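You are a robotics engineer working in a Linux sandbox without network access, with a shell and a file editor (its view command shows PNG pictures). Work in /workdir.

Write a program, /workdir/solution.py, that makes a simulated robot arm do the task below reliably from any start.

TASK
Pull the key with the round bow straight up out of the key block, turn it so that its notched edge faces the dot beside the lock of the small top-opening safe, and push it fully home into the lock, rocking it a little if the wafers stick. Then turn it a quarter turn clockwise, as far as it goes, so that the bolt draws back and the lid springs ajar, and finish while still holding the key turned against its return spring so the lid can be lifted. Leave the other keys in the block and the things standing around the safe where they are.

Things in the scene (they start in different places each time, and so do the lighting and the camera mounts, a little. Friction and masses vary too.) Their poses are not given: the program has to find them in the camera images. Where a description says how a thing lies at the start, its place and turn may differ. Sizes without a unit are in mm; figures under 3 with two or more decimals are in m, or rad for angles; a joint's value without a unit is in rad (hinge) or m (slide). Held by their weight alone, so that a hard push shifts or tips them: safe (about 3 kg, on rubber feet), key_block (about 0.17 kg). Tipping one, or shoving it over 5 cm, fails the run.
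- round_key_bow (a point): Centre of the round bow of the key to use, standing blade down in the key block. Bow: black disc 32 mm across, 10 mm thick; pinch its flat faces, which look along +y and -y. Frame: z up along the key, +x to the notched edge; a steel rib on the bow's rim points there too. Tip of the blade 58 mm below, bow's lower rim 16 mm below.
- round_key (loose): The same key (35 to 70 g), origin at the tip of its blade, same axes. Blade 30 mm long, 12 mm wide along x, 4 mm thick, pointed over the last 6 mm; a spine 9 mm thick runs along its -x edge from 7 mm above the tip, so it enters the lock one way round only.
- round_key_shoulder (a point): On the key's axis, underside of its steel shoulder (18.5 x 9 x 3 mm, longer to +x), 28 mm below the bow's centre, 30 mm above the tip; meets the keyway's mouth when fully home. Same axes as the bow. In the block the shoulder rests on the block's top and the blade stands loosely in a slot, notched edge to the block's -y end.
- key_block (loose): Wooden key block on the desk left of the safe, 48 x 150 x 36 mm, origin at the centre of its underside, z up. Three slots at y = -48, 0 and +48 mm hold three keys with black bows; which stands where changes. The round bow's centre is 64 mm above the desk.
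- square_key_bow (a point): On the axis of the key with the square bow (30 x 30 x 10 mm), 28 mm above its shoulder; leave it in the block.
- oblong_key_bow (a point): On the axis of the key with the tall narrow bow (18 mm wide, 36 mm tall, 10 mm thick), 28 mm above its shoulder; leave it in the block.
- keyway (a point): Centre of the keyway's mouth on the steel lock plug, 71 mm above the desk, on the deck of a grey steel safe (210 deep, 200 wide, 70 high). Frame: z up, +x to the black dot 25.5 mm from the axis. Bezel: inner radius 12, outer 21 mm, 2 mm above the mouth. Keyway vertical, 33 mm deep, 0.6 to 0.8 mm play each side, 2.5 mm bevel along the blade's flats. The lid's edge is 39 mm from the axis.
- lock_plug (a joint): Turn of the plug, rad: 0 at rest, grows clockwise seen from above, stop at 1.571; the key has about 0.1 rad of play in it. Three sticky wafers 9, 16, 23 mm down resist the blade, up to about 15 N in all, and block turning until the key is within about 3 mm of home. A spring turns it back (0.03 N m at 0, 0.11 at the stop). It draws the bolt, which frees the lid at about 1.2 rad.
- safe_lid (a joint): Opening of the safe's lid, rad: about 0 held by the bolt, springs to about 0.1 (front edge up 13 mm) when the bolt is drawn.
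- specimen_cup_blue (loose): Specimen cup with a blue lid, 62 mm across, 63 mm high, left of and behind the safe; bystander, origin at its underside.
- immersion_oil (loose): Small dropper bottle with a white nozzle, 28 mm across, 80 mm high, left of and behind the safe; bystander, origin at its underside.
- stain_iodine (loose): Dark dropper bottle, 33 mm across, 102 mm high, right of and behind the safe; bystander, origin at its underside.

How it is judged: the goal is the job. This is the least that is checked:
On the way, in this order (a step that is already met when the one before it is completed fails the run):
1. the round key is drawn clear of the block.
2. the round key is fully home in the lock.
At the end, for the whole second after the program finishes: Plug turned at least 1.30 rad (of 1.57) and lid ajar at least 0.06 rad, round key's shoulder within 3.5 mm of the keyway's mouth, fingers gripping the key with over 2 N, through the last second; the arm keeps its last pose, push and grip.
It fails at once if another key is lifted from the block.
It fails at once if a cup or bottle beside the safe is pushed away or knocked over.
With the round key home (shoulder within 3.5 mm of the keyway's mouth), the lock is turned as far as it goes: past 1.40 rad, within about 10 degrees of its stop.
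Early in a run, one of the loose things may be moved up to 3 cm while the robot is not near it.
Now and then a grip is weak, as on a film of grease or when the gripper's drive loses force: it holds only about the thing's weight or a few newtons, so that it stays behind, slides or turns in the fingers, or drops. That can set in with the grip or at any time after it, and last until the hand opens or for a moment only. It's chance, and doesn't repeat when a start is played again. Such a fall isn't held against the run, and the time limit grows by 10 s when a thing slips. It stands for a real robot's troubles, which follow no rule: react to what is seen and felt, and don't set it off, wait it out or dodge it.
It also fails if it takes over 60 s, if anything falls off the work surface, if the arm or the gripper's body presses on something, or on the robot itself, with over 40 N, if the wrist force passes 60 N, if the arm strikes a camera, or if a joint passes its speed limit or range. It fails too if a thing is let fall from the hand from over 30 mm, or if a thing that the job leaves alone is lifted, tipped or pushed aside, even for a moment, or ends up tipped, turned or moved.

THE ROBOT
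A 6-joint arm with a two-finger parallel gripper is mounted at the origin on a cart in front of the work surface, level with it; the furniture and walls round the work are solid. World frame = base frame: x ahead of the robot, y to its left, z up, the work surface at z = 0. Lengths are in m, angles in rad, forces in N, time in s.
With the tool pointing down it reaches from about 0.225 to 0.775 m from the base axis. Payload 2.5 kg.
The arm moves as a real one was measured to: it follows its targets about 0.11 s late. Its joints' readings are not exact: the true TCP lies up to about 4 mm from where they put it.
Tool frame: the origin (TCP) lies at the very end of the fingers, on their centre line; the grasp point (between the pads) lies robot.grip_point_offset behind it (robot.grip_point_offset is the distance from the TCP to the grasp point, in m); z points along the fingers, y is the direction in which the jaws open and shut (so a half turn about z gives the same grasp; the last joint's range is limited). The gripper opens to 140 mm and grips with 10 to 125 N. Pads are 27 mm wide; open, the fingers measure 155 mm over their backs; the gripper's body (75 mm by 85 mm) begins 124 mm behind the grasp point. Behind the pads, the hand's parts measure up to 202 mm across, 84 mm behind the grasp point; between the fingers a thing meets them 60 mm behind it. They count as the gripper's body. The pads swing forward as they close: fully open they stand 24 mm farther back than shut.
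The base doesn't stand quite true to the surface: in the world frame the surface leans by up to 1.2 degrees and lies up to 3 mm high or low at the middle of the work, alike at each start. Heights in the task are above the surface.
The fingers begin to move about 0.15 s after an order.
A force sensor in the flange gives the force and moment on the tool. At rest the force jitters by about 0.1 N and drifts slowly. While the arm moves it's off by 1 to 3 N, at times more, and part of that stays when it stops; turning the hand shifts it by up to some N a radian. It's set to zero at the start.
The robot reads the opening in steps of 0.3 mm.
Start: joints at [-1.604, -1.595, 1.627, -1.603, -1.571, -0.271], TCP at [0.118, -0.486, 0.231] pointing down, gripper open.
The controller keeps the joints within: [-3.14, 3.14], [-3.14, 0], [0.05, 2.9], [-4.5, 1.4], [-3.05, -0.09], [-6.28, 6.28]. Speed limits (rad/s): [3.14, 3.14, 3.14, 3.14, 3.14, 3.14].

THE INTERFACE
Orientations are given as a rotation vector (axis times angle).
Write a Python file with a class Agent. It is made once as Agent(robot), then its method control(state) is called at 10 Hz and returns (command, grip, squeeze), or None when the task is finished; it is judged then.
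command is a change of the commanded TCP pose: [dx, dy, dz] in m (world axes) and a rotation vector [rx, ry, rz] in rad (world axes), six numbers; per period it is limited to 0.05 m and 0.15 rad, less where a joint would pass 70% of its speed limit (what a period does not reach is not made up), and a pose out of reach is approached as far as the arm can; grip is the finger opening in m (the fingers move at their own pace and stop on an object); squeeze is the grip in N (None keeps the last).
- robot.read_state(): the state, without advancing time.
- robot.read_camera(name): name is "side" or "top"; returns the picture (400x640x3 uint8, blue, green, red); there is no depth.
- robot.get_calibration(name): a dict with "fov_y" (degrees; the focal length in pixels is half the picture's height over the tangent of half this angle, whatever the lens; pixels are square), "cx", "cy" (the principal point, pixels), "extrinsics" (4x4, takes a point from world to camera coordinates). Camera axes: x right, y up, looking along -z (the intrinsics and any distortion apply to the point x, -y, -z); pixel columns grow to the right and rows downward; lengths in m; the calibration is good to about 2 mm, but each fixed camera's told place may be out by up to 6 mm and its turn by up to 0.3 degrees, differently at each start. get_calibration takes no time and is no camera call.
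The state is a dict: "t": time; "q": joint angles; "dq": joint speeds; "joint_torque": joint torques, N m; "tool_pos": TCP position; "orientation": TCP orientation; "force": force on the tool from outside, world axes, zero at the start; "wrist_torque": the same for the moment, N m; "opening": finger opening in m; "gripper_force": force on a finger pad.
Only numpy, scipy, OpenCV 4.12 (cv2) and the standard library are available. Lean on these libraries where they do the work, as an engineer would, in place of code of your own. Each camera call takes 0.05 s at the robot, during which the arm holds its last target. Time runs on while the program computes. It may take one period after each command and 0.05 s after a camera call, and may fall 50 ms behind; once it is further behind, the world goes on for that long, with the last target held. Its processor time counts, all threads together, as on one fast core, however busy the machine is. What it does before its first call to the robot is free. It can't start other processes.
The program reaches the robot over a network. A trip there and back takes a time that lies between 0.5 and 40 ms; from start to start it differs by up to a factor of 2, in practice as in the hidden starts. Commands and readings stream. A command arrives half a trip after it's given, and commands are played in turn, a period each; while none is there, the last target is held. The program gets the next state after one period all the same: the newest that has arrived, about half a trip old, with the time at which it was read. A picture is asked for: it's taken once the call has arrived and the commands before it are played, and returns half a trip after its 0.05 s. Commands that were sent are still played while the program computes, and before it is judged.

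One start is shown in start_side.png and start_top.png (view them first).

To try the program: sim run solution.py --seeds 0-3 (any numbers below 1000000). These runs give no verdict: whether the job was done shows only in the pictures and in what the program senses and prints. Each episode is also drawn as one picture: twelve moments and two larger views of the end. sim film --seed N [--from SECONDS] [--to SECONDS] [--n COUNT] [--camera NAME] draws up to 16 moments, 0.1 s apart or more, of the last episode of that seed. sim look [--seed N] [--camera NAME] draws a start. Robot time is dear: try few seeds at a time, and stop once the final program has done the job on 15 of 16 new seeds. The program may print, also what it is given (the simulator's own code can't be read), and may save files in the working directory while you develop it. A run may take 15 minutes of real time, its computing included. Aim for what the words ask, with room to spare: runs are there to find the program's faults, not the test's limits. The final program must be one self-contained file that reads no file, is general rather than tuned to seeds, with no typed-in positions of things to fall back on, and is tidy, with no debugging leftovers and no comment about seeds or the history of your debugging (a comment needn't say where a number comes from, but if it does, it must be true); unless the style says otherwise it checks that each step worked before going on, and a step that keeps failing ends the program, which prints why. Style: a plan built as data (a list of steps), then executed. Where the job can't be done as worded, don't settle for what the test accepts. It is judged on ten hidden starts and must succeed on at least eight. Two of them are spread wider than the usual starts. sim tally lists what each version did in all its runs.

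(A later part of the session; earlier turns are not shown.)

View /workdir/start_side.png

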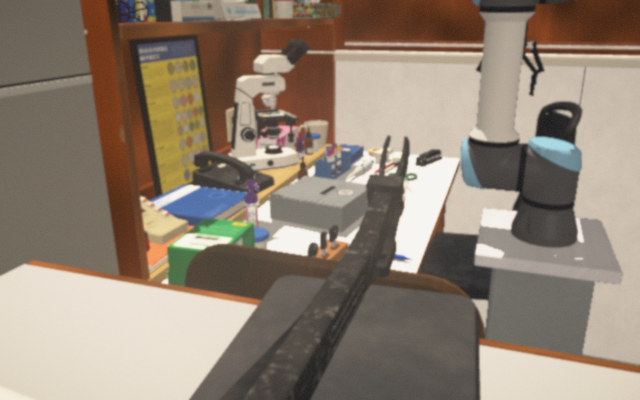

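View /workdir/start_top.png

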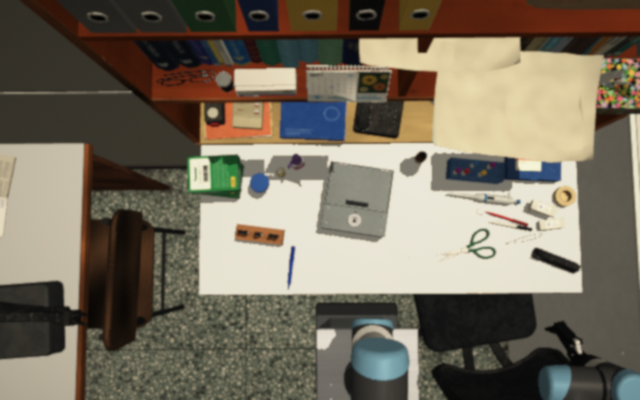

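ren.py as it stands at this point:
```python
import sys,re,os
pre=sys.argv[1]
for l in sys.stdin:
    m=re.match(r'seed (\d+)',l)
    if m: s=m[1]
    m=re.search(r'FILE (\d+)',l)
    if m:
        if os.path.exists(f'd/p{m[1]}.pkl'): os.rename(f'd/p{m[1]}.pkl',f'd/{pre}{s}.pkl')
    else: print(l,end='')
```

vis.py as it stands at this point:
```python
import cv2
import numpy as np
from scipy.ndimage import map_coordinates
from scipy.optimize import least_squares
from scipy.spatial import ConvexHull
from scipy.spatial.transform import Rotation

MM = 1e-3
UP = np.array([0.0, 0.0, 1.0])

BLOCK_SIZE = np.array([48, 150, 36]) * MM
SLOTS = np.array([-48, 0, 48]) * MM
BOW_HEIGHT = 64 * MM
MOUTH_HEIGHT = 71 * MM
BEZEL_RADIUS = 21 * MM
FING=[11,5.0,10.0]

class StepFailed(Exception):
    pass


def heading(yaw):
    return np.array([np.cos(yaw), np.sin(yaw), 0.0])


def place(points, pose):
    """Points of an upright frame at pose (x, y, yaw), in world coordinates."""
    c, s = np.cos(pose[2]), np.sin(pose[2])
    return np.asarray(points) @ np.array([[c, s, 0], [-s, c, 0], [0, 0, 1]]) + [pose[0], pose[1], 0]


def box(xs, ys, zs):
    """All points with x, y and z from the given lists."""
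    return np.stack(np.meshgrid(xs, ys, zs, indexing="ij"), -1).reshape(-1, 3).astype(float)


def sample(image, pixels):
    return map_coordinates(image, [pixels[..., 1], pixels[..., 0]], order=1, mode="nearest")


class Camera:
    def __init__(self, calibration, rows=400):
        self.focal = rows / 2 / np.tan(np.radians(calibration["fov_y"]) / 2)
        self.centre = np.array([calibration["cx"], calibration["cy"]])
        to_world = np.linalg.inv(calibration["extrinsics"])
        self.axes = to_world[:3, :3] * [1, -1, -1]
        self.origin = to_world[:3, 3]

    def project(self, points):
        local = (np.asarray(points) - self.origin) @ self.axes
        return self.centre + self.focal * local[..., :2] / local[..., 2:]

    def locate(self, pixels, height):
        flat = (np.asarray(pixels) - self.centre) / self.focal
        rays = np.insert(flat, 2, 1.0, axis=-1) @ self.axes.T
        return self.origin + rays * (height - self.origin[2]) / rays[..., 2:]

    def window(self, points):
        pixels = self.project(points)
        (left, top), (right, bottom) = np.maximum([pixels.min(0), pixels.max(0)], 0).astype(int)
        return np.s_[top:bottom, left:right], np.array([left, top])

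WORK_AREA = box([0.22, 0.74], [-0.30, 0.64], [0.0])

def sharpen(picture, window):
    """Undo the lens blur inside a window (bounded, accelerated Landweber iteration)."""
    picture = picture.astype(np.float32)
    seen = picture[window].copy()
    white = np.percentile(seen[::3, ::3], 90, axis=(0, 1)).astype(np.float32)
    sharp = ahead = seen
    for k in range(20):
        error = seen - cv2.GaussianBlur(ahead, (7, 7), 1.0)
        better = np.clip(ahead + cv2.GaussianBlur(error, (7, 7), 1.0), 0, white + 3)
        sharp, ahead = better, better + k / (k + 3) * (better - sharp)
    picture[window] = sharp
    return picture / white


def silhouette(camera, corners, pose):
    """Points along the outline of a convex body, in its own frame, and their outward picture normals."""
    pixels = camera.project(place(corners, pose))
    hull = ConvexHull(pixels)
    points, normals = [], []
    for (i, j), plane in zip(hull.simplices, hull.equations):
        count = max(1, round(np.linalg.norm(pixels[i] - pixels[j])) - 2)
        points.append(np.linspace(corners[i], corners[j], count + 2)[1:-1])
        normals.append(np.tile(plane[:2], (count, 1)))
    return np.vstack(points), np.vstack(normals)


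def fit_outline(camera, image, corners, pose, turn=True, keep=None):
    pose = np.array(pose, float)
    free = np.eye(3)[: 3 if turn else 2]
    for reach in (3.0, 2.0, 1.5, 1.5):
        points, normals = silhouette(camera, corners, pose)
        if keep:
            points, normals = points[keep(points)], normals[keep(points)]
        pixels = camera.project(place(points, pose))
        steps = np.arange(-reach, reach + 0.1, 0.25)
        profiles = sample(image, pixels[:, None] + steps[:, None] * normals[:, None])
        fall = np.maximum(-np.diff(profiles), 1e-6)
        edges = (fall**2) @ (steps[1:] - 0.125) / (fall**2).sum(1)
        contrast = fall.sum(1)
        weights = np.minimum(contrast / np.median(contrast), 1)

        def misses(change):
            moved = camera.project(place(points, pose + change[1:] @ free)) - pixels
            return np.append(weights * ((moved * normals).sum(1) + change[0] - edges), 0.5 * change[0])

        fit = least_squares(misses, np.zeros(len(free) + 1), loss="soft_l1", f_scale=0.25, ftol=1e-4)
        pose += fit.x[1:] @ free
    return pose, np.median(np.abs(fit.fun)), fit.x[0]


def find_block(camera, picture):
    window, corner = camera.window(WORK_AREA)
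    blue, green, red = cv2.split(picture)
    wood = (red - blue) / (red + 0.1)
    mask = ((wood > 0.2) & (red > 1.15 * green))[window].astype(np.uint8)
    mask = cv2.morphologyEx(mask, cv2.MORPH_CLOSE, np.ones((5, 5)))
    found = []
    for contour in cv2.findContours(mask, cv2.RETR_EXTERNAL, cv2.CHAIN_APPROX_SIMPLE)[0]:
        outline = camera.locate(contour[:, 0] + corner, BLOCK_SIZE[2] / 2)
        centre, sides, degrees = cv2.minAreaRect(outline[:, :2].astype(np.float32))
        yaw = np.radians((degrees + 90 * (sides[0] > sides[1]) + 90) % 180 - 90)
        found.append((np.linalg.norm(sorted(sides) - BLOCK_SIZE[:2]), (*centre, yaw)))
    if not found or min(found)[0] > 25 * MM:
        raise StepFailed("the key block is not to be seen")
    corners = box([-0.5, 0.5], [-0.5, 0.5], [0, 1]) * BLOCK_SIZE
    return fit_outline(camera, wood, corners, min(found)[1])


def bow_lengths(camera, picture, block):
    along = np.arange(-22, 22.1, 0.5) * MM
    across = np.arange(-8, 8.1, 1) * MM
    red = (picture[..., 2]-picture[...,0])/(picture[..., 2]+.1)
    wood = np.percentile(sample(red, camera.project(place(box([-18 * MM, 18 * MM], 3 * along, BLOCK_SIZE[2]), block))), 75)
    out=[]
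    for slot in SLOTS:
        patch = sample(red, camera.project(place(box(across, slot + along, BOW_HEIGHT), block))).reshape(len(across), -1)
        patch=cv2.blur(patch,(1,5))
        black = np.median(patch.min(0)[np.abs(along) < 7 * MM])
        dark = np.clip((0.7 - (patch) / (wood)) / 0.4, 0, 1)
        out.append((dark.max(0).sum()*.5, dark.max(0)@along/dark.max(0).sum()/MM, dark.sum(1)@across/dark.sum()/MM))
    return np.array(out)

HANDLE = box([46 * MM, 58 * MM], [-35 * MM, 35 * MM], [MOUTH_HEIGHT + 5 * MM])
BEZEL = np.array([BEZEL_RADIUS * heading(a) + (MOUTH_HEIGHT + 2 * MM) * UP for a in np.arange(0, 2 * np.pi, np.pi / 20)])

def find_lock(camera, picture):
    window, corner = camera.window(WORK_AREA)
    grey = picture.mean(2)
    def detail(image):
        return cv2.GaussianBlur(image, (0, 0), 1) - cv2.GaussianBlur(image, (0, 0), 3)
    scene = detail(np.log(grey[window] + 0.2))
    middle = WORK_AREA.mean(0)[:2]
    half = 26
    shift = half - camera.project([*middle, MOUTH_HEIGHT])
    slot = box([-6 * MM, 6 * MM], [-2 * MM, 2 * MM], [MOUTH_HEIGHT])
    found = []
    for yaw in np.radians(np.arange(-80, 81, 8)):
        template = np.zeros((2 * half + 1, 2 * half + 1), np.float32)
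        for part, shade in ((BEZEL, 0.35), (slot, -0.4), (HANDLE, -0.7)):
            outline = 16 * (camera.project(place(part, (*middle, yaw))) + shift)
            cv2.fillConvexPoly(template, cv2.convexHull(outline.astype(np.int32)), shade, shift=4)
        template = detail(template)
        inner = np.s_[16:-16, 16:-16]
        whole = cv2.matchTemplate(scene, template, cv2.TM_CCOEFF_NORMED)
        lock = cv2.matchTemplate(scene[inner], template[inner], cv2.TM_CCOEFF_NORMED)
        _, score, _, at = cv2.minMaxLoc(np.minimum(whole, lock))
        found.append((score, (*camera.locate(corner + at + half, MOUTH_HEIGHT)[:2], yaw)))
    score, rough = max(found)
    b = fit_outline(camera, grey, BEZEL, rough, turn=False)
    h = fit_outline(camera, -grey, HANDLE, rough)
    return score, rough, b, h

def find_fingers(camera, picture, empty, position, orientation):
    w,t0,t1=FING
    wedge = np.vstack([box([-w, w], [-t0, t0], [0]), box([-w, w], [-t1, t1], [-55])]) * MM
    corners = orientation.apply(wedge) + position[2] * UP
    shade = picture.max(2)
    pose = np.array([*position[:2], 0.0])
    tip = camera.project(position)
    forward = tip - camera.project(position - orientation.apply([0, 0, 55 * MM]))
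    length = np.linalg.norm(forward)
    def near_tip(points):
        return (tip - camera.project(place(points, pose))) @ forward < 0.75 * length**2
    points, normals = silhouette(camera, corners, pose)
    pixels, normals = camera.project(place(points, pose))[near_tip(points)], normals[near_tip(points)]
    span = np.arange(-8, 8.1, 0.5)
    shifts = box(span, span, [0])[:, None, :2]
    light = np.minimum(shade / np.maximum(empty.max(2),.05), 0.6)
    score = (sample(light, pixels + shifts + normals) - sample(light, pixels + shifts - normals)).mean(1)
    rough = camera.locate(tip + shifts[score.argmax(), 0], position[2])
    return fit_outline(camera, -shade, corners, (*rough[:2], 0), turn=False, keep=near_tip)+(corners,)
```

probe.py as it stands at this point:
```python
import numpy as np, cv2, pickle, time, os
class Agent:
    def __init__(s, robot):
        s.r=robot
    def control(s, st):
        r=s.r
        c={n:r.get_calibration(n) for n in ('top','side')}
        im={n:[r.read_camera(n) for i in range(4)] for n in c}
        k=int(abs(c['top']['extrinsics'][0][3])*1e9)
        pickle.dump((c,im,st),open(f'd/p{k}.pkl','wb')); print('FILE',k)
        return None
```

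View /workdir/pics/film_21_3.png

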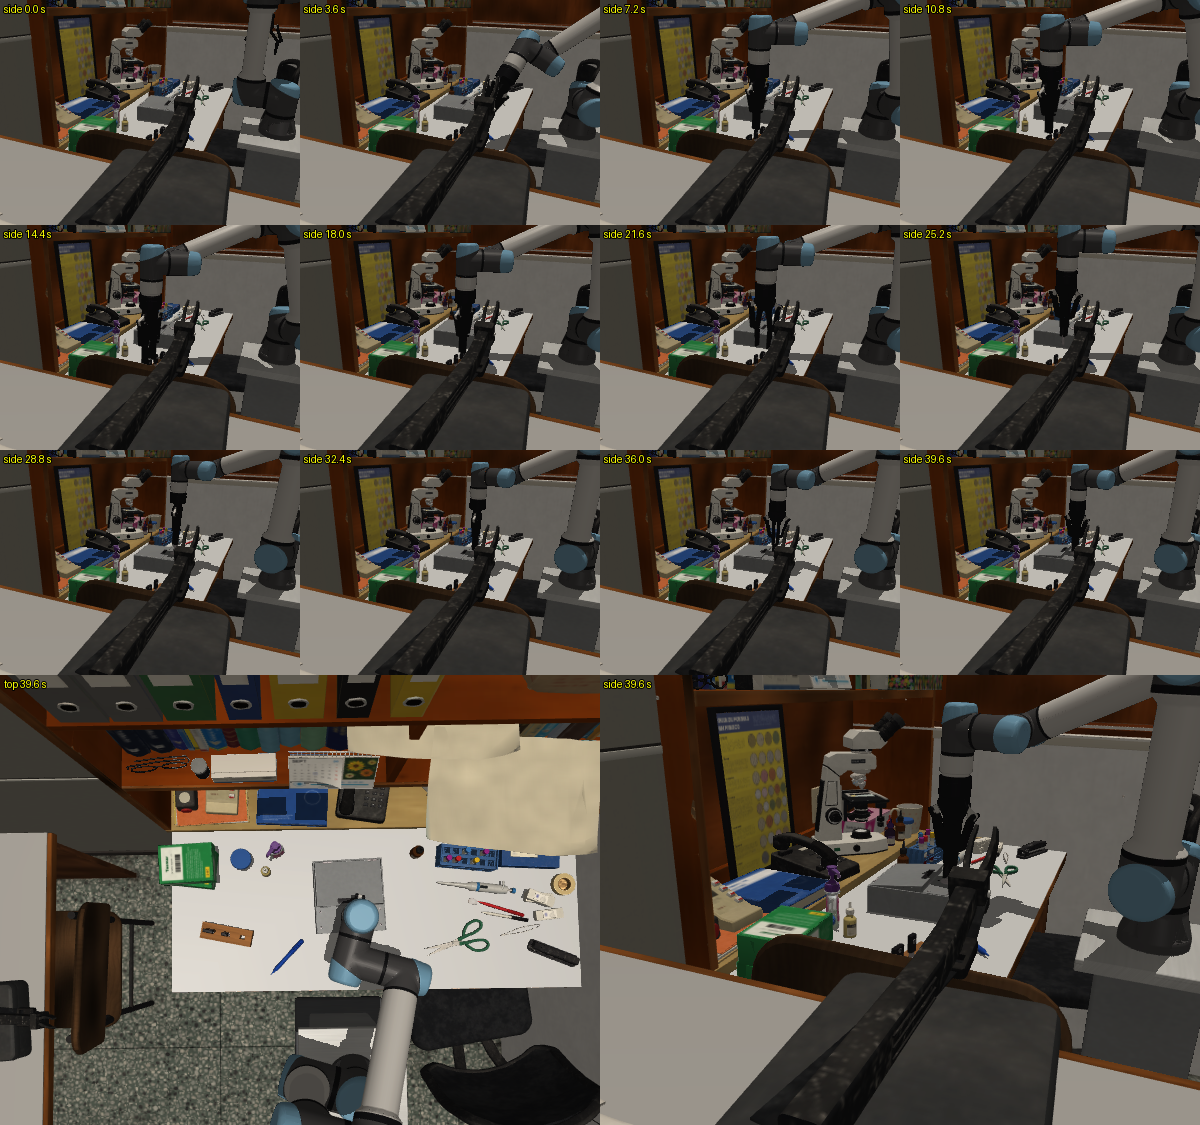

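```bash
cd /workdir; cat > solution.py <<'E'
"""Take the round-bowed key from its block, push it home in the safe's lock and hold it turned.

The top camera finds the block and the lock, and is tied to the arm by sighting the fingertips.
The round bow is told from the others by touch. The job itself is the list PLAN, near the end.
"""
from collections import Counter
from typing import Callable, NamedTuple, Optional

import cv2
import numpy as np
from scipy.ndimage import map_coordinates
from scipy.optimize import least_squares
from scipy.spatial import ConvexHull
from scipy.spatial.transform import Rotation

MM = 1e-3
UP = np.array([0.0, 0.0, 1.0])

# The things; heights are above the desk.
BLOCK_SIZE = np.array([48, 150, 36]) * MM
SLOTS = np.array([-48, 0, 48]) * MM
BOW_HEIGHT = 64 * MM
BOW_RADIUS = 16 * MM
KEY_LENGTH = 74 * MM
BLADE_LENGTH = 30 * MM
MOUTH_HEIGHT = 71 * MM
BEZEL_RADIUS = 21 * MM
CLEAR_HEIGHT = 100 * MM  # above the keys and the safe, however the desk leans
HEIGHT_DOUBT = 11 * MM  # of the lock, once the desk's height at the block is known

# The robot.
PERIOD = 0.1
SENSOR_TO_KEY = 0.27
WRIST_TO_TCP = 0.343
SIGHTING_HEIGHT = 115 * MM
SIGHTING_YAW, SIGHTING_TILT = -0.15, 0.78

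# Holding the key.
GAUGE_DEPTH = 4.5 * MM  # below a bow's top, where it is pinched edge to edge
GAUGE_OPENING = 40 * MM
ROUND_WIDTH = (20.5 * MM, 27.2 * MM)  # the other bows read about 17 and 29 mm
GRIP_DEPTH = 27 * MM  # fingertips below the bow's top
GRIP_OPENING = 26 * MM
HELD_WIDTH = (3 * MM, 13 * MM)
LIGHT, FIRM, HARD = 10.0, 50.0, 110.0  # squeeze, N

# Working the lock.
BLOCKED_FORCE, HOME_FORCE, HOLD_FORCE = 15.0, 23.0, 5.0
STOP_TURN = (1.55, 2.1)  # the hand's turn at the stop, with the key's play and the pads' give
STOP_TORQUE, JAM_TORQUE = 0.17, 0.5
SEARCH = np.array([[0, 0], [0, 3], [0, -3], [5, 0], [-5, 0], [0, 6], [0, -6],
                   [5, 3.5], [5, -3.5], [-5, 3.5], [-5, -3.5]]) * MM


class StepFailed(Exception):
    """A step's check did not pass; the text says why."""


# ---------------------------------------------------------------- geometry

def grid(xs, ys, zs):
    """All points with x, y and z from the given lists."""
    return np.stack(np.meshgrid(xs, ys, zs, indexing="ij"), -1).reshape(-1, 3).astype(float)


def place(points, pose):
    """World coordinates of points given in an upright frame at pose (x, y, yaw)."""
    return Rotation.from_rotvec(pose[2] * UP).apply(points) + [pose[0], pose[1], 0]


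def pointing_down(yaw, tilt=0.0):
    """Tool orientation with its x axis level at this yaw, tilted about that axis."""
    return Rotation.from_euler("xz", [np.pi + tilt, yaw])


def within(value, limits):
    return limits[0] < value < limits[1]


# ---------------------------------------------------------------- vision

WORK_AREA = grid([0.22, 0.74], [-0.30, 0.64], [0])
BLOCK = grid([-0.5, 0.5], [-0.5, 0.5], [0, 1]) * BLOCK_SIZE
BEZEL = np.array([[BEZEL_RADIUS * np.cos(a), BEZEL_RADIUS * np.sin(a), MOUTH_HEIGHT + 2 * MM]
                  for a in np.linspace(0, 2 * np.pi, 40, endpoint=False)])
KEYWAY = grid([-6, 6], [-2, 2], [0]) * MM + MOUTH_HEIGHT * UP
LID_HANDLE = grid([46, 58], [-35, 35], [5]) * MM + MOUTH_HEIGHT * UP  # on the dot's side of the lock
SHUT_FINGERS = np.vstack([grid([-11, 11], [-5, 5], [0]), grid([-11, 11], [-10, 10], [-55])]) * MM


class Camera:
    """Pinhole model of a fixed camera."""

    def __init__(self, calibration, rows=400):
        self.focal = rows / 2 / np.tan(np.radians(calibration["fov_y"]) / 2)
        self.centre = np.array([calibration["cx"], calibration["cy"]])
        to_world = np.linalg.inv(calibration["extrinsics"])
        self.axes = to_world[:3, :3] * [1, -1, -1]
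        self.origin = to_world[:3, 3]
        pixels = np.maximum(self.project(WORK_AREA), 0).astype(int)
        self.corner, far = pixels.min(0), pixels.max(0)
        self.window = np.s_[self.corner[1]:far[1], self.corner[0]:far[0]]

    def project(self, points):
        local = (np.asarray(points) - self.origin) @ self.axes
        return self.centre + self.focal * local[..., :2] / local[..., 2:]

    def locate(self, pixels, height):
        """The points at this height that are seen at these pixels."""
        rays = np.insert((pixels - self.centre) / self.focal, 2, 1.0, axis=-1) @ self.axes.T
        return self.origin + rays * (height - self.origin[2]) / rays[..., 2:]


def sample(image, pixels):
    return map_coordinates(image, [pixels[..., 1], pixels[..., 0]], order=1, mode="nearest")


def sharpen(picture, window):
    """Undo the lens blur in the window (bounded Landweber iteration); scale the desk's white to 1."""
    picture = picture.astype(np.float32)
    seen = picture[window].copy()
    white = np.percentile(seen[::3, ::3], 90, axis=(0, 1)).astype(np.float32)
    sharp = ahead = seen
    for k in range(20):
        error = seen - cv2.GaussianBlur(ahead, (7, 7), 1.0)
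        better = np.clip(ahead + cv2.GaussianBlur(error, (7, 7), 1.0), 0, white + 3)
        sharp, ahead = better, better + k / (k + 3) * (better - sharp)
    picture[window] = sharp
    return picture / white


def woodiness(picture):
    """High on the block's wood, lit or shaded; about zero on white, grey and black."""
    return (picture[..., 2] - picture[..., 0]) / (picture[..., 2] + 0.1)


def silhouette(camera, body, pose):
    """Points along a convex body's outline, in its own frame, and their normals in the picture."""
    pixels = camera.project(place(body, pose))
    hull = ConvexHull(pixels)
    points, normals = [], []
    for (i, j), line in zip(hull.simplices, hull.equations):
        count = max(1, round(np.linalg.norm(pixels[i] - pixels[j])) - 2)
        points.append(np.linspace(body[i], body[j], count + 2)[1:-1])
        normals.append(np.tile(line[:2], (count, 1)))
    return np.vstack(points), np.vstack(normals)


def fit_outline(name, camera, image, outline, pose, turn=True):
    """Refine a pose so that the outline lies on the edges of a bright shape in the image."""
    points, normals = outline
    pose = np.array(pose, float)
    free = np.eye(3)[:3 if turn else 2]
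    for reach in (3.0, 2.0, 1.5, 1.5):
        pixels = camera.project(place(points, pose))
        steps = np.arange(-reach, reach + 0.1, 0.25)
        fall = np.maximum(-np.diff(sample(image, pixels[:, None] + steps[:, None] * normals[:, None])), 1e-6)
        edges = fall**2 @ (steps[1:] - 0.125) / (fall**2).sum(1)
        contrast = np.median(fall.sum(1))
        weights = np.minimum(fall.sum(1) / contrast, 1)

        def misses(unknowns):
            swell, change = unknowns[0], unknowns[1:] @ free
            moved = camera.project(place(points, pose + change)) - pixels
            return np.append(weights * ((moved * normals).sum(1) + swell - edges), swell / 2)

        fit = least_squares(misses, np.zeros(len(free) + 1), loss="soft_l1", f_scale=0.25, ftol=1e-4)
        pose += fit.x[1:] @ free
    if contrast < 0.04 or np.median(np.abs(fit.fun)) > 0.35:
        raise StepFailed(f"no clear outline of {name} in the picture")
    return pose


def find_block(camera, picture):
    """The key block's pose (x, y, yaw), its -y end towards the safe."""
    wood = woodiness(picture)
    mask = ((wood > 0.2) & (picture[..., 2] > 1.15 * picture[..., 1]))[camera.window]
    mask = cv2.morphologyEx(mask.astype(np.uint8), cv2.MORPH_OPEN, np.ones((2, 2)))
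    mask = cv2.morphologyEx(mask, cv2.MORPH_CLOSE, np.ones((5, 5)))
    found = []
    for contour in cv2.findContours(mask, cv2.RETR_EXTERNAL, cv2.CHAIN_APPROX_SIMPLE)[0]:
        border = camera.locate(contour[:, 0] + camera.corner, BLOCK_SIZE[2] / 2)
        centre, sides, degrees = cv2.minAreaRect(border[:, :2].astype(np.float32))
        yaw = np.radians((degrees + 90 * (sides[0] > sides[1]) + 90) % 180 - 90)
        found.append((np.linalg.norm(sorted(sides) - BLOCK_SIZE[:2]), (*centre, yaw)))
    misfit, rough = min(found, default=(np.inf, None))
    if misfit > 25 * MM:
        raise StepFailed("the key block is not in the picture")
    return fit_outline("the key block", camera, wood, silhouette(camera, BLOCK, rough), rough)


def rank_slots(camera, picture, block):
    """The slots, the likeliest to hold the round bow first.

    From above the narrow bow looks much the shortest, and the square one a little the longest.
    """
    wood = woodiness(picture)
    across, along = np.arange(-8, 9) * MM, np.arange(-22, 22.1, 0.5) * MM
    bare = grid([-18 * MM, 18 * MM], 3 * along, BLOCK_SIZE[2])
    level = np.percentile(sample(wood, camera.project(place(bare, block))), 75)
    lengths = []
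    for slot in SLOTS:
        patch = sample(wood, camera.project(place(grid(across, slot + along, BOW_HEIGHT), block)))
        patch = cv2.blur(patch.reshape(len(across), -1), (1, 5))
        lengths.append(np.interp(patch.min(0) / level, [0.3, 0.7], [1, 0]).sum())
    return SLOTS[np.roll(np.argsort(lengths), -1)]


def find_lock(camera, picture):
    """The keyway's pose (x, y, yaw): its place from the bezel, its turn from the lid's handle."""
    def detail(image):
        return cv2.GaussianBlur(image, (0, 0), 1) - cv2.GaussianBlur(image, (0, 0), 3)

    grey = picture.mean(2)
    scene = detail(np.log(grey[camera.window] + 0.2))
    middle = WORK_AREA.mean(0)[:2]
    half, bezel_only = 26, np.s_[16:-16, 16:-16]
    shift = half - camera.project([*middle, MOUTH_HEIGHT])
    found = []
    for yaw in np.radians(np.arange(-64, 65, 8)):
        template = np.zeros((2 * half + 1, 2 * half + 1), np.float32)
        for part, shade in ((BEZEL, 0.35), (KEYWAY, -0.4), (LID_HANDLE, -0.7)):
            corners = 16 * (camera.project(place(part, (*middle, yaw))) + shift)
            cv2.fillConvexPoly(template, cv2.convexHull(corners.astype(np.int32)), shade, shift=4)
        template = detail(template)
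        match = np.minimum(cv2.matchTemplate(scene, template, cv2.TM_CCOEFF_NORMED),
                           cv2.matchTemplate(scene[bezel_only], template[bezel_only], cv2.TM_CCOEFF_NORMED))
        _, score, _, at = cv2.minMaxLoc(match)
        found.append((score, (*camera.locate(camera.corner + at + half, MOUTH_HEIGHT)[:2], yaw)))
    score, rough = max(found)
    if score < 0.4:
        raise StepFailed("the lock is not in the picture")
    bezel = fit_outline("the bezel", camera, grey, silhouette(camera, BEZEL, rough), rough, turn=False)
    handle = fit_outline("the lid's handle", camera, -grey, silhouette(camera, LID_HANDLE, rough), rough)
    return np.array([*bezel[:2], handle[2]])


def find_fingers(camera, picture, backdrop, position, orientation):
    """Where (x, y) the camera puts the tip of the shut fingers, which the arm puts at this pose."""
    pose = (*position[:2], 0.0)
    points, normals = silhouette(camera, orientation.apply(SHUT_FINGERS) + position[2] * UP, pose)
    pixels, tip = camera.project(place(points, pose)), camera.project(position)
    back = camera.project(position + orientation.apply(SHUT_FINGERS[:, 2].min() * UP)) - tip
    near_tip = (pixels - tip) @ back < 0.75 * back @ back
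    points, normals, pixels = points[near_tip], normals[near_tip], pixels[near_tip]

    shade = picture.max(2)
    light = np.minimum(shade / np.maximum(backdrop.max(2), 0.05), 0.6)  # the cap flattens shadows
    span = np.arange(-8, 8.1, 0.5)
    shifts = grid(span, span, [0])[:, None, :2]
    contrast = (sample(light, pixels + shifts + normals) - sample(light, pixels + shifts - normals)).mean(1)
    rough = (*camera.locate(tip + shifts[contrast.argmax(), 0], position[2])[:2], 0.0)
    return fit_outline("the fingers", camera, -shade, (points, normals), rough, turn=False)[:2]


def sighting_spots(camera, picture, near):
    """Fingertip positions that have bare desk behind them in the picture, the nearest first."""
    bare = picture.min(2)
    busy = cv2.morphologyEx(bare, cv2.MORPH_GRADIENT, np.ones((3, 3))) > 0.12
    room = cv2.distanceTransform(((bare > 0.4) & ~busy).astype(np.uint8), cv2.DIST_L2, 3)
    spots = grid(np.arange(0.31, 0.50, 0.01), near[1] + np.arange(-0.12, 0.13, 0.01), SIGHTING_HEIGHT)
    cramped = np.maximum(14 - sample(room, camera.project(spots - [0, 12 * MM, 0])), 0)
    return spots[np.argsort(np.linalg.norm(spots[:, :2] - near[:2], axis=1) + 0.05 * cramped)]


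# ---------------------------------------------------------------- motion

class Arm:
    """Keeps the commanded pose. Its motions are generators of one command per period."""

    def __init__(self, state):
        self.state = self.zero = state
        self.position, self.orientation = self.measured()
        self.opening, self.squeeze = state["opening"], LIGHT

    def measured(self):
        return np.array(self.state["tool_pos"]), Rotation.from_rotvec(self.state["orientation"])

    @property
    def height(self):
        return self.state["tool_pos"][2]

    def tare(self):
        self.zero = self.state

    @property
    def push(self):
        """How hard the tool presses down."""
        return self.state["force"][2] - self.zero["force"][2]

    @property
    def moment(self):
        return self.state["wrist_torque"] - self.zero["wrist_torque"]

    def give_way(self):
        """A level step that eases the side force on the key, read from the moments, which are quieter."""
        force = np.cross(UP, self.moment) / SENSOR_TO_KEY
        return np.clip(0.05 * (force - np.clip(force, -0.3, 0.3)), -0.5, 0.5) * MM

    def step(self, shift=(0, 0, 0), turn=(0, 0, 0)):
        self.position = self.position + shift
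        self.orientation = Rotation.from_rotvec(turn) * self.orientation
        return np.r_[shift, turn].astype(float), self.opening, self.squeeze

    def wait(self, periods):
        for _ in range(periods):
            yield self.step()

    def fingers(self, opening, squeeze, periods=3):
        self.opening, self.squeeze = opening, squeeze
        yield from self.wait(periods)

    def move(self, position, orientation=None, speed=0.45):
        """Go in a straight line, slowly enough for the joints that swing the wrist round the base."""
        shift = position - self.position
        turn = np.zeros(3) if orientation is None else (orientation * self.orientation.inv()).as_rotvec()
        shares = np.linspace(0, 1, 11)[:, None]
        wrist = (self.position + shares * shift
                 - (Rotation.from_rotvec(shares * turn) * self.orientation).apply(WRIST_TO_TCP * UP))
        swing = 10 * np.abs(np.diff(np.arctan2(wrist[:, 1], wrist[:, 0]))).max()
        angle = np.linalg.norm(turn)
        periods = int(max(np.linalg.norm(shift) / speed / PERIOD, angle / 0.14, (swing + angle) / 0.19)) + 1
        profile = np.convolve(np.ones(periods), np.ones(min(periods, 3)))
        for share in profile / profile.sum():
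            yield self.step(share * shift, share * turn)

    def move_to_height(self, height, speed=0.15):
        yield from self.move(np.array([*self.position[:2], height]), speed=speed)

    def arrive(self, position, orientation, speed=0.45):
        """Move through free air and come to rest, making up whatever the controller cut short."""
        for _ in range(3):
            yield from self.move(position, orientation, speed)
            yield from self.wait(3)
            reached, facing = self.measured()
            if np.linalg.norm(reached - position) < 0.6 * MM and (facing * orientation.inv()).magnitude() < 0.01:
                return
            yield from self.wait(2)
            self.position, self.orientation = self.measured()
        raise StepFailed(f"the arm cannot reach {np.round(position, 3)}")

    def lower(self, floor, speed):
        """Go down until something is felt, or as far as the floor. Tells whether something was felt."""
        while self.position[2] > floor + 1e-6:
            yield self.step(-min(speed * PERIOD, self.position[2] - floor) * UP)
            if self.push > 3.0:
                return True
        yield from self.wait(2)
        return self.push > 3.0


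# ---------------------------------------------------------------- the steps

class Job:
    """The steps of the plan, and what they find out for one another."""

    def __init__(self, robot, arm):
        self.robot, self.arm = robot, arm
        self.camera = Camera(robot.get_calibration("top"))
        self.backdrop = None  # the desk without the arm over it
        self.seen = {}  # poses of "block" and "lock" as the camera has them
        self.sightings = []  # fingertip places: (as the camera has it, as the arm has it)
        self.desk = 0.0  # height of the desk under the block
        self.slots = SLOTS
        self.key = None  # pose (x, y, yaw) of the round key in the block
        self.lock = None

    def look(self):
        return sharpen(self.robot.read_camera("top"), self.camera.window)

    def pose_of(self, thing, height):
        """A seen pose in the arm's terms, by the similarity that fits the fingertip sightings."""
        x, y, yaw = self.seen[thing]
        x, y, _ = self.camera.locate(self.camera.project([x, y, height]), height + self.desk)
        by_camera, by_arm = (np.array(self.sightings) @ [1, 1j]).T
        spot = np.polyval(np.polyfit(by_camera, by_arm, 1), complex(x, y))
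        return np.array([spot.real, spot.imag, yaw])

    @property
    def entry_height(self):
        """The TCP's expected height when the key's tip is at the keyway's mouth."""
        return self.desk + MOUTH_HEIGHT + KEY_LENGTH - GRIP_DEPTH

    def check_held(self):
        if not within(self.arm.state["opening"], HELD_WIDTH):
            raise StepFailed(f"the fingers are {self.arm.state['opening'] / MM:.1f} mm apart, not flat on the bow")

    def check_grip(self):
        self.check_held()
        if self.arm.state["gripper_force"] < FIRM / 2:
            raise StepFailed(f"the grip is weak, {self.arm.state['gripper_force']:.1f} N")

    def survey(self):
        yield from self.arm.fingers(0.0, LIGHT, 1)
        self.backdrop = self.look()
        self.seen = {"block": find_block(self.camera, self.backdrop), "lock": find_lock(self.camera, self.backdrop)}

    def sight_fingers(self, thing, offset):
        """Show the fingertips to the camera near a thing, to learn how camera and arm disagree there."""
        spots = sighting_spots(self.camera, self.backdrop, self.seen[thing][:2] + offset)
        spot = next(s for s in spots if np.linalg.norm(s - self.arm.position) > 25 * MM)
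        yield from self.arm.arrive(spot, pointing_down(SIGHTING_YAW, SIGHTING_TILT))
        position, orientation = self.arm.measured()
        seen = find_fingers(self.camera, self.look(), self.backdrop, position, orientation)
        if np.linalg.norm(seen - position[:2]) > 24 * MM:
            raise StepFailed("the fingers seem too far from where the arm has them")
        self.sightings.append((seen, position[:2]))

    def look_at_block(self):
        """Look from close by, with the arm just out of the way, since the block may have been moved."""
        x, y, yaw = self.seen["block"]
        if self.arm.position[2] < CLEAR_HEIGHT:
            yield from self.arm.move_to_height(CLEAR_HEIGHT)
        aside = np.array([x - 0.15, max(y, 0.3), SIGHTING_HEIGHT])
        yield from self.arm.arrive(aside, pointing_down(yaw))
        picture = self.look()
        self.seen["block"] = find_block(self.camera, picture)
        self.slots = rank_slots(self.camera, picture, self.seen["block"])

    def gauge(self, spot, yaw):
        """Touch a bow's top, then pinch it lightly edge to edge just below. Gives top and width."""
        arm = self.arm
        arm.opening, arm.squeeze = 0.0, LIGHT
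        yield from arm.arrive(spot + CLEAR_HEIGHT * UP, pointing_down(yaw))
        arm.tare()
        if not (yield from arm.lower(BOW_HEIGHT + 2 * MM, speed=0.012)):
            raise StepFailed("no bow was felt where one was seen")
        top = arm.height
        yield from arm.move_to_height(top + 2 * MM)
        yield from arm.fingers(GAUGE_OPENING, LIGHT)
        arm.tare()
        if (yield from arm.lower(top - GAUGE_DEPTH, speed=0.015)):
            raise StepFailed("a finger came down on a bow")
        yield from arm.fingers(0.0, LIGHT, 4)
        width = arm.state["opening"]
        yield from arm.fingers(GAUGE_OPENING, LIGHT, 2)
        yield from arm.move_to_height(CLEAR_HEIGHT)
        return top, width

    def find_round_key(self):
        block = self.pose_of("block", BLOCK_SIZE[2])
        for slot in self.slots:
            spot = place([0, slot, 0], block)
            top, width = yield from self.gauge(spot, block[2])
            if within(width, ROUND_WIDTH):
                self.key = np.array([*spot[:2], block[2] - np.pi / 2])
                self.desk = top - BOW_HEIGHT - BOW_RADIUS
                return
        raise StepFailed("none of the bows feels round")

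    def grip_key(self):
        arm = self.arm
        arm.opening, arm.squeeze = GRIP_OPENING, LIGHT
        top = self.desk + BOW_HEIGHT + BOW_RADIUS
        yield from arm.arrive(place(CLEAR_HEIGHT * UP, self.key), pointing_down(self.key[2]))
        arm.tare()
        yield from arm.move_to_height(top + 3 * MM, speed=0.1)
        if (yield from arm.lower(top - 5 * MM, speed=0.02)):
            raise StepFailed("a finger came down on the bow")
        yield from arm.move_to_height(top - GRIP_DEPTH, speed=0.08)
        yield from arm.wait(2)
        arm.tare()
        yield from arm.fingers(0.0, LIGHT)
        arm.squeeze = FIRM
        for _ in range(3):
            yield arm.step(arm.give_way())
        self.check_grip()

    def let_go(self):
        yield from self.arm.fingers(GRIP_OPENING, LIGHT)

    def look_at_lock(self):
        """Follow the safe if it has been moved; if the arm hides it, the first view stands."""
        yield from self.arm.wait(1)
        try:
            lock = find_lock(self.camera, self.look())
        except StepFailed:
            return
        if within(np.linalg.norm((lock - self.seen["lock"])[:2]), (3 * MM, 50 * MM)):
            self.seen["lock"] = lock

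    def pull_key(self):
        """Draw the key, and lift it so far that it clears the others even if it has slid down."""
        arm = self.arm
        for rise in np.minimum(np.arange(1, 11), 5) * MM:
            yield arm.step(rise * UP + arm.give_way())
            self.check_grip()
        yield from arm.move_to_height(self.desk + CLEAR_HEIGHT + KEY_LENGTH - 10 * MM, speed=0.25)
        self.check_held()

    def carry_key(self):
        arm = self.arm
        self.lock = self.pose_of("lock", MOUTH_HEIGHT)
        facing = pointing_down(self.lock[2])
        yield from arm.move(place(arm.position[2] * UP, self.lock), facing)
        yield from arm.arrive(place((self.entry_height + GRIP_DEPTH) * UP, self.lock), facing, speed=0.15)
        arm.tare()
        self.check_held()

    def press(self):
        """Press the key down, giving way sideways and rocking it when it sticks.

        Tells whether it went home (True) or stands on the lock's face (False).
        """
        arm = self.arm
        home = self.entry_height - BLADE_LENGTH
        resisted, rock, beat = 0.0, 0.0, 0
        while True:
            inside = resisted > 6 * MM or arm.height < home + HEIGHT_DOUBT
            if arm.push > (HOME_FORCE if inside else BLOCKED_FORCE):
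                yield arm.step(0.5 * MM * UP, -rock * UP)
                return inside
            if arm.height < home - HEIGHT_DOUBT - 2 * MM:
                raise StepFailed("the key slid up between the fingers")
            beat = beat + 1 if arm.push > 10 else 0
            swing = 0.03 * np.sin(beat * np.pi / 2) - rock
            rock += swing
            before = arm.height
            sink = np.interp(arm.push, [2, HOME_FORCE], [1.3, 0.3]) * MM
            yield arm.step(arm.give_way() - sink * UP, swing * UP)
            resisted += (before - arm.height) * (arm.push > 2.5)
            self.check_held()

    def insert_key(self):
        arm = self.arm
        for attempt, offset in enumerate(SEARCH):
            if attempt:
                yield from arm.move_to_height(arm.height + 4 * MM)
                yield from arm.move(place([*offset, arm.position[2]], self.lock), speed=0.06)
                yield from arm.wait(1)
            if (yield from self.press()):
                return
        raise StepFailed("the key does not find the keyway")

    def regrip_in_lock(self):
        """Turn back to the lock's rest and take a fresh, harder grip on the key standing in it."""
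        arm = self.arm
        yield from arm.move(arm.position, pointing_down(self.lock[2]))
        yield from arm.wait(2)
        yield from arm.fingers(GRIP_OPENING, HARD, 1)
        yield from arm.move_to_height(self.entry_height - BLADE_LENGTH + 5 * MM, speed=0.3)
        yield from arm.fingers(0.0, HARD, 4)
        self.check_grip()

    def twist(self, angle):
        """A clockwise step that keeps the key pressed home and free of side force."""
        lift = np.clip(0.03 * (self.arm.push - HOLD_FORCE), -0.1, 0.5) * MM
        return self.arm.step(self.arm.give_way() + lift * UP, -angle * UP)

    def turn_key(self):
        arm = self.arm
        turned = 0.0
        while turned < STOP_TURN[0]:
            angle = np.interp(turned, [0.3, 0.5, 1.3, 1.5], [0.05, 0.09, 0.09, 0.04])
            turned += angle
            yield self.twist(angle)
            self.check_grip()
            if arm.moment[2] > JAM_TORQUE:
                raise StepFailed(f"the lock jams after {turned:.2f} rad")
        spring = arm.moment[2]
        while arm.moment[2] < spring + STOP_TORQUE:
            turned += 0.025
            yield self.twist(0.025)
            self.check_grip()
            if turned > STOP_TURN[1]:
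                raise StepFailed("the key turns without meeting the lock's stop")
        for _ in range(4):
            yield self.twist(0.0)
            self.check_grip()
        if arm.moment[2] < spring + STOP_TORQUE / 2:
            raise StepFailed("the key does not stay against the lock's stop")


class Step(NamedTuple):
    name: str
    action: Callable
    arguments: tuple = ()
    tries: int = 3
    remedy: Optional[Callable] = None  # done after a failure
    back_to: Optional[str] = None  # the step to go on with after a failure, if not the same one


PLAN = [
    Step("survey the desk", Job.survey),
    Step("sight the fingers by the lock", Job.sight_fingers, ("lock", (-0.15, -0.02))),
    Step("sight the fingers by the block", Job.sight_fingers, ("block", (-0.03, 0.05))),
    Step("look at the block", Job.look_at_block),
    Step("find the round key", Job.find_round_key, back_to="look at the block"),
    Step("look at the lock", Job.look_at_lock),
    Step("grip the key", Job.grip_key, remedy=Job.let_go),
    Step("pull the key", Job.pull_key, remedy=Job.let_go, back_to="grip the key"),
    Step("carry the key", Job.carry_key, tries=1),
    Step("push the key home", Job.insert_key, remedy=Job.regrip_in_lock),
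    Step("turn and hold the key", Job.turn_key, remedy=Job.regrip_in_lock, back_to="push the key home"),
]


def execute(plan, job):
    """Run the steps in turn, as a generator of commands; give up on a step that keeps failing."""
    names = [step.name for step in plan]
    failures = Counter()
    index = 0
    while index < len(plan):
        step = plan[index]
        try:
            yield from step.action(job, *step.arguments)
            index += 1
            continue
        except StepFailed as why:
            failures[step.name] += 1
            print(f"{job.arm.state['t']:.1f} s: could not {step.name}: {why}")
        try:
            if failures[step.name] >= step.tries:
                raise StepFailed("no tries are left")
            if step.remedy:
                yield from step.remedy(job)
        except StepFailed as why:
            print(f"Giving up: {why}")
            return
        index = names.index(step.back_to or step.name)
    print("Done: the key is home and held against the lock's stop.")


class Agent:
    def __init__(self, robot):
        self.arm = Arm(robot.read_state())
        self.job = Job(robot, self.arm)
        self.commands = execute(PLAN, self.job)

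    def control(self, state):
        self.arm.state = state
        return next(self.commands, None)
E
cat > wrap.py <<'E'

import pickle
_A=Agent
class _R:
    def __init__(s,r): s.r=r; s.pics=[]
    def __getattr__(s,n): return getattr(s.r,n)
    def read_camera(s,n):
        im=s.r.read_camera(n); s.pics.append((s.r.read_state(),im)); return im
_g=Job.gauge
def _gauge(s,*a):
    r=yield from _g(s,*a); print('gauge top %.1f w %.1f'%(r[0]*1e3,r[1]*1e3)); return r
Job.gauge=_gauge
def tamper(a,tag,st,c): return c
class Agent(_A):
    def __init__(s,r):
        s.r=_R(r); super().__init__(s.r); s.log=[]; s.end=0
    def control(s,st):
        c=super().control(st)
        g=s.commands.gi_yieldfrom; tag=g.__name__ if g else 'end'
        s.log.append((st,s.arm.position.copy(),s.arm.orientation.as_rotvec(),s.arm.opening,tag))
        if c is None:
            s.end+=1
            if s.end<2: return s.arm.step()
            j=s.job; np.set_printoptions(precision=1,suppress=True)
            s.r.read_camera('top');s.r.read_camera('side')
            print('sight',*[(a-b)*1e3 for a,b in j.sightings],'desk %.1f'%(j.desk*1e3))
            if j.lock is not None:
                x=s.arm.orientation.apply([1,0,0]); h=[l[0] for l in s.log if l[4]=='insert_key']
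                if h: print('home err',(h[-1]['tool_pos']-[*j.lock[:2],j.entry_height-.03])*1e3,'end',(st['tool_pos']-[*j.lock[:2],j.entry_height-.03])*1e3,'turn %.2f Tz %.2f push %.1f grip %.0f'%(j.lock[2]-np.arctan2(x[1],x[0]),s.arm.moment[2],s.arm.push,st['gripper_force']))
            cal={n:s.r.get_calibration(n) for n in('top','side')};k=int(abs(cal['top']['extrinsics'][0][3])*1e9)
            pickle.dump((cal,s.r.pics,s.log),open(f'd/p{k}.pkl','wb')); print('FILE',k)
            return None
        return tamper(s,tag,st,c)
E
cat > go.sh <<'E'
cat solution.py wrap.py $2 > dev.py; sim run dev.py --seeds $1 | python3 ren.py e | sed 's/(forces smoothed.*limit)//' | grep -v 'printed:'
E
sh go.sh 0-5
```

```text
seed 0: ran (36.79 s, 0.2 s of it while the program computed)
  peaks : {'wrist_N': 35.52, 'joint_speed': 0.6}
    gauge top 76.4 w 28.8
    gauge top 75.1 w 24.7
    19.2 s: could not grip the key: the grip is weak, 23.7 N
    Done: the key is home and held against the lock's stop.
    sight [ 2.8 -0.7] [3.9 0.9] desk -4.9
    home err [-0.8 -0.9 -6.3] end [ 0.6 -1.3 -5.5] turn 1.88 Tz 0.34 push 5.5 grip 55
seed 1: ran (33.3 s, 0.25 s of it while the program computed)
  peaks : {'wrist_N': 30.1, 'joint_speed': 0.55}
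    gauge top 71.9 w 24.7
    Done: the key is home and held against the lock's stop.
    sight [-4.5  7.1] [-4.8  7.1] desk -8.1
    home err [-3.9 -1.3 -4.1] end [-1.3  1.5 -3.7] turn 1.88 Tz 0.24 push 5.7 grip 55
seed 2: ran (29.22 s, 0.26 s of it while the program computed)
  peaks : {'wrist_N': 32.97, 'joint_speed': 0.57}
    gauge top 74.1 w 24.7
    Done: the key is home and held against the lock's stop.
    sight [4.7 0.7] [5.  2.3] desk -5.9
    home err [-2.7 -1.5 -4.9] end [ 0.1 -1.6 -4.4] turn 1.88 Tz 0.39 push 5.4 grip 55
seed 3: ran (29.32 s, 0.26 s of it while the program computed)
  peaks : {'wrist_N': 31.76, 'joint_speed': 0.64}
    gauge top 74.0 w 24.7
    Done: the key is home and held against the lock's stop.
    sight [-0. -8.] [-1.3 -6.5] desk -6.0
    home err [-1.1 -0.2 -5. ] end [ 1.3  0.4 -4.4] turn 1.88 Tz 0.35 push 5.5 grip 55
seed 4: ran (33.72 s, 0.27 s of it while the program computed)
  peaks : {'wrist_N': 33.95, 'joint_speed': 0.61}
    gauge top 75.2 w 28.8
    gauge top 73.8 w 24.7
    Done: the key is home and held against the lock's stop.
    sight [-6.6  2.6] [-5.2  1.4] desk -6.2
    home err [-1.9  0.1 -4.9] end [ 0.1  0.6 -4.2] turn 1.88 Tz 0.31 push 5.2 grip 55
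seed 5: ran (34.44 s, 0.26 s of it while the program computed)
  peaks : {'wrist_N': 35.47, 'joint_speed': 0.69}
    gauge top 76.9 w 28.8
    gauge top 74.5 w 24.7
    Done: the key is home and held against the lock's stop.
    sight [-0.7 -0.5] [-0.2 -0.6] desk -5.5
    home err [-2.7 -0.2 -3.2] end [ 1.   0.8 -2.8] turn 1.88 Tz 0.20 push 5.4 grip 55
seed 0 drawn, picture: /workdir/pics/film_27_0.png
seed 1 drawn, picture: /workdir/pics/film_27_1.png
seed 2 drawn, picture: /workdir/pics/film_27_2.png
seed 3 drawn, picture: /workdir/pics/film_27_3.png
seed 4 drawn, picture: /workdir/pics/film_27_4.png
seed 5 drawn, picture: /workdir/pics/film_27_5.png
6 run
```

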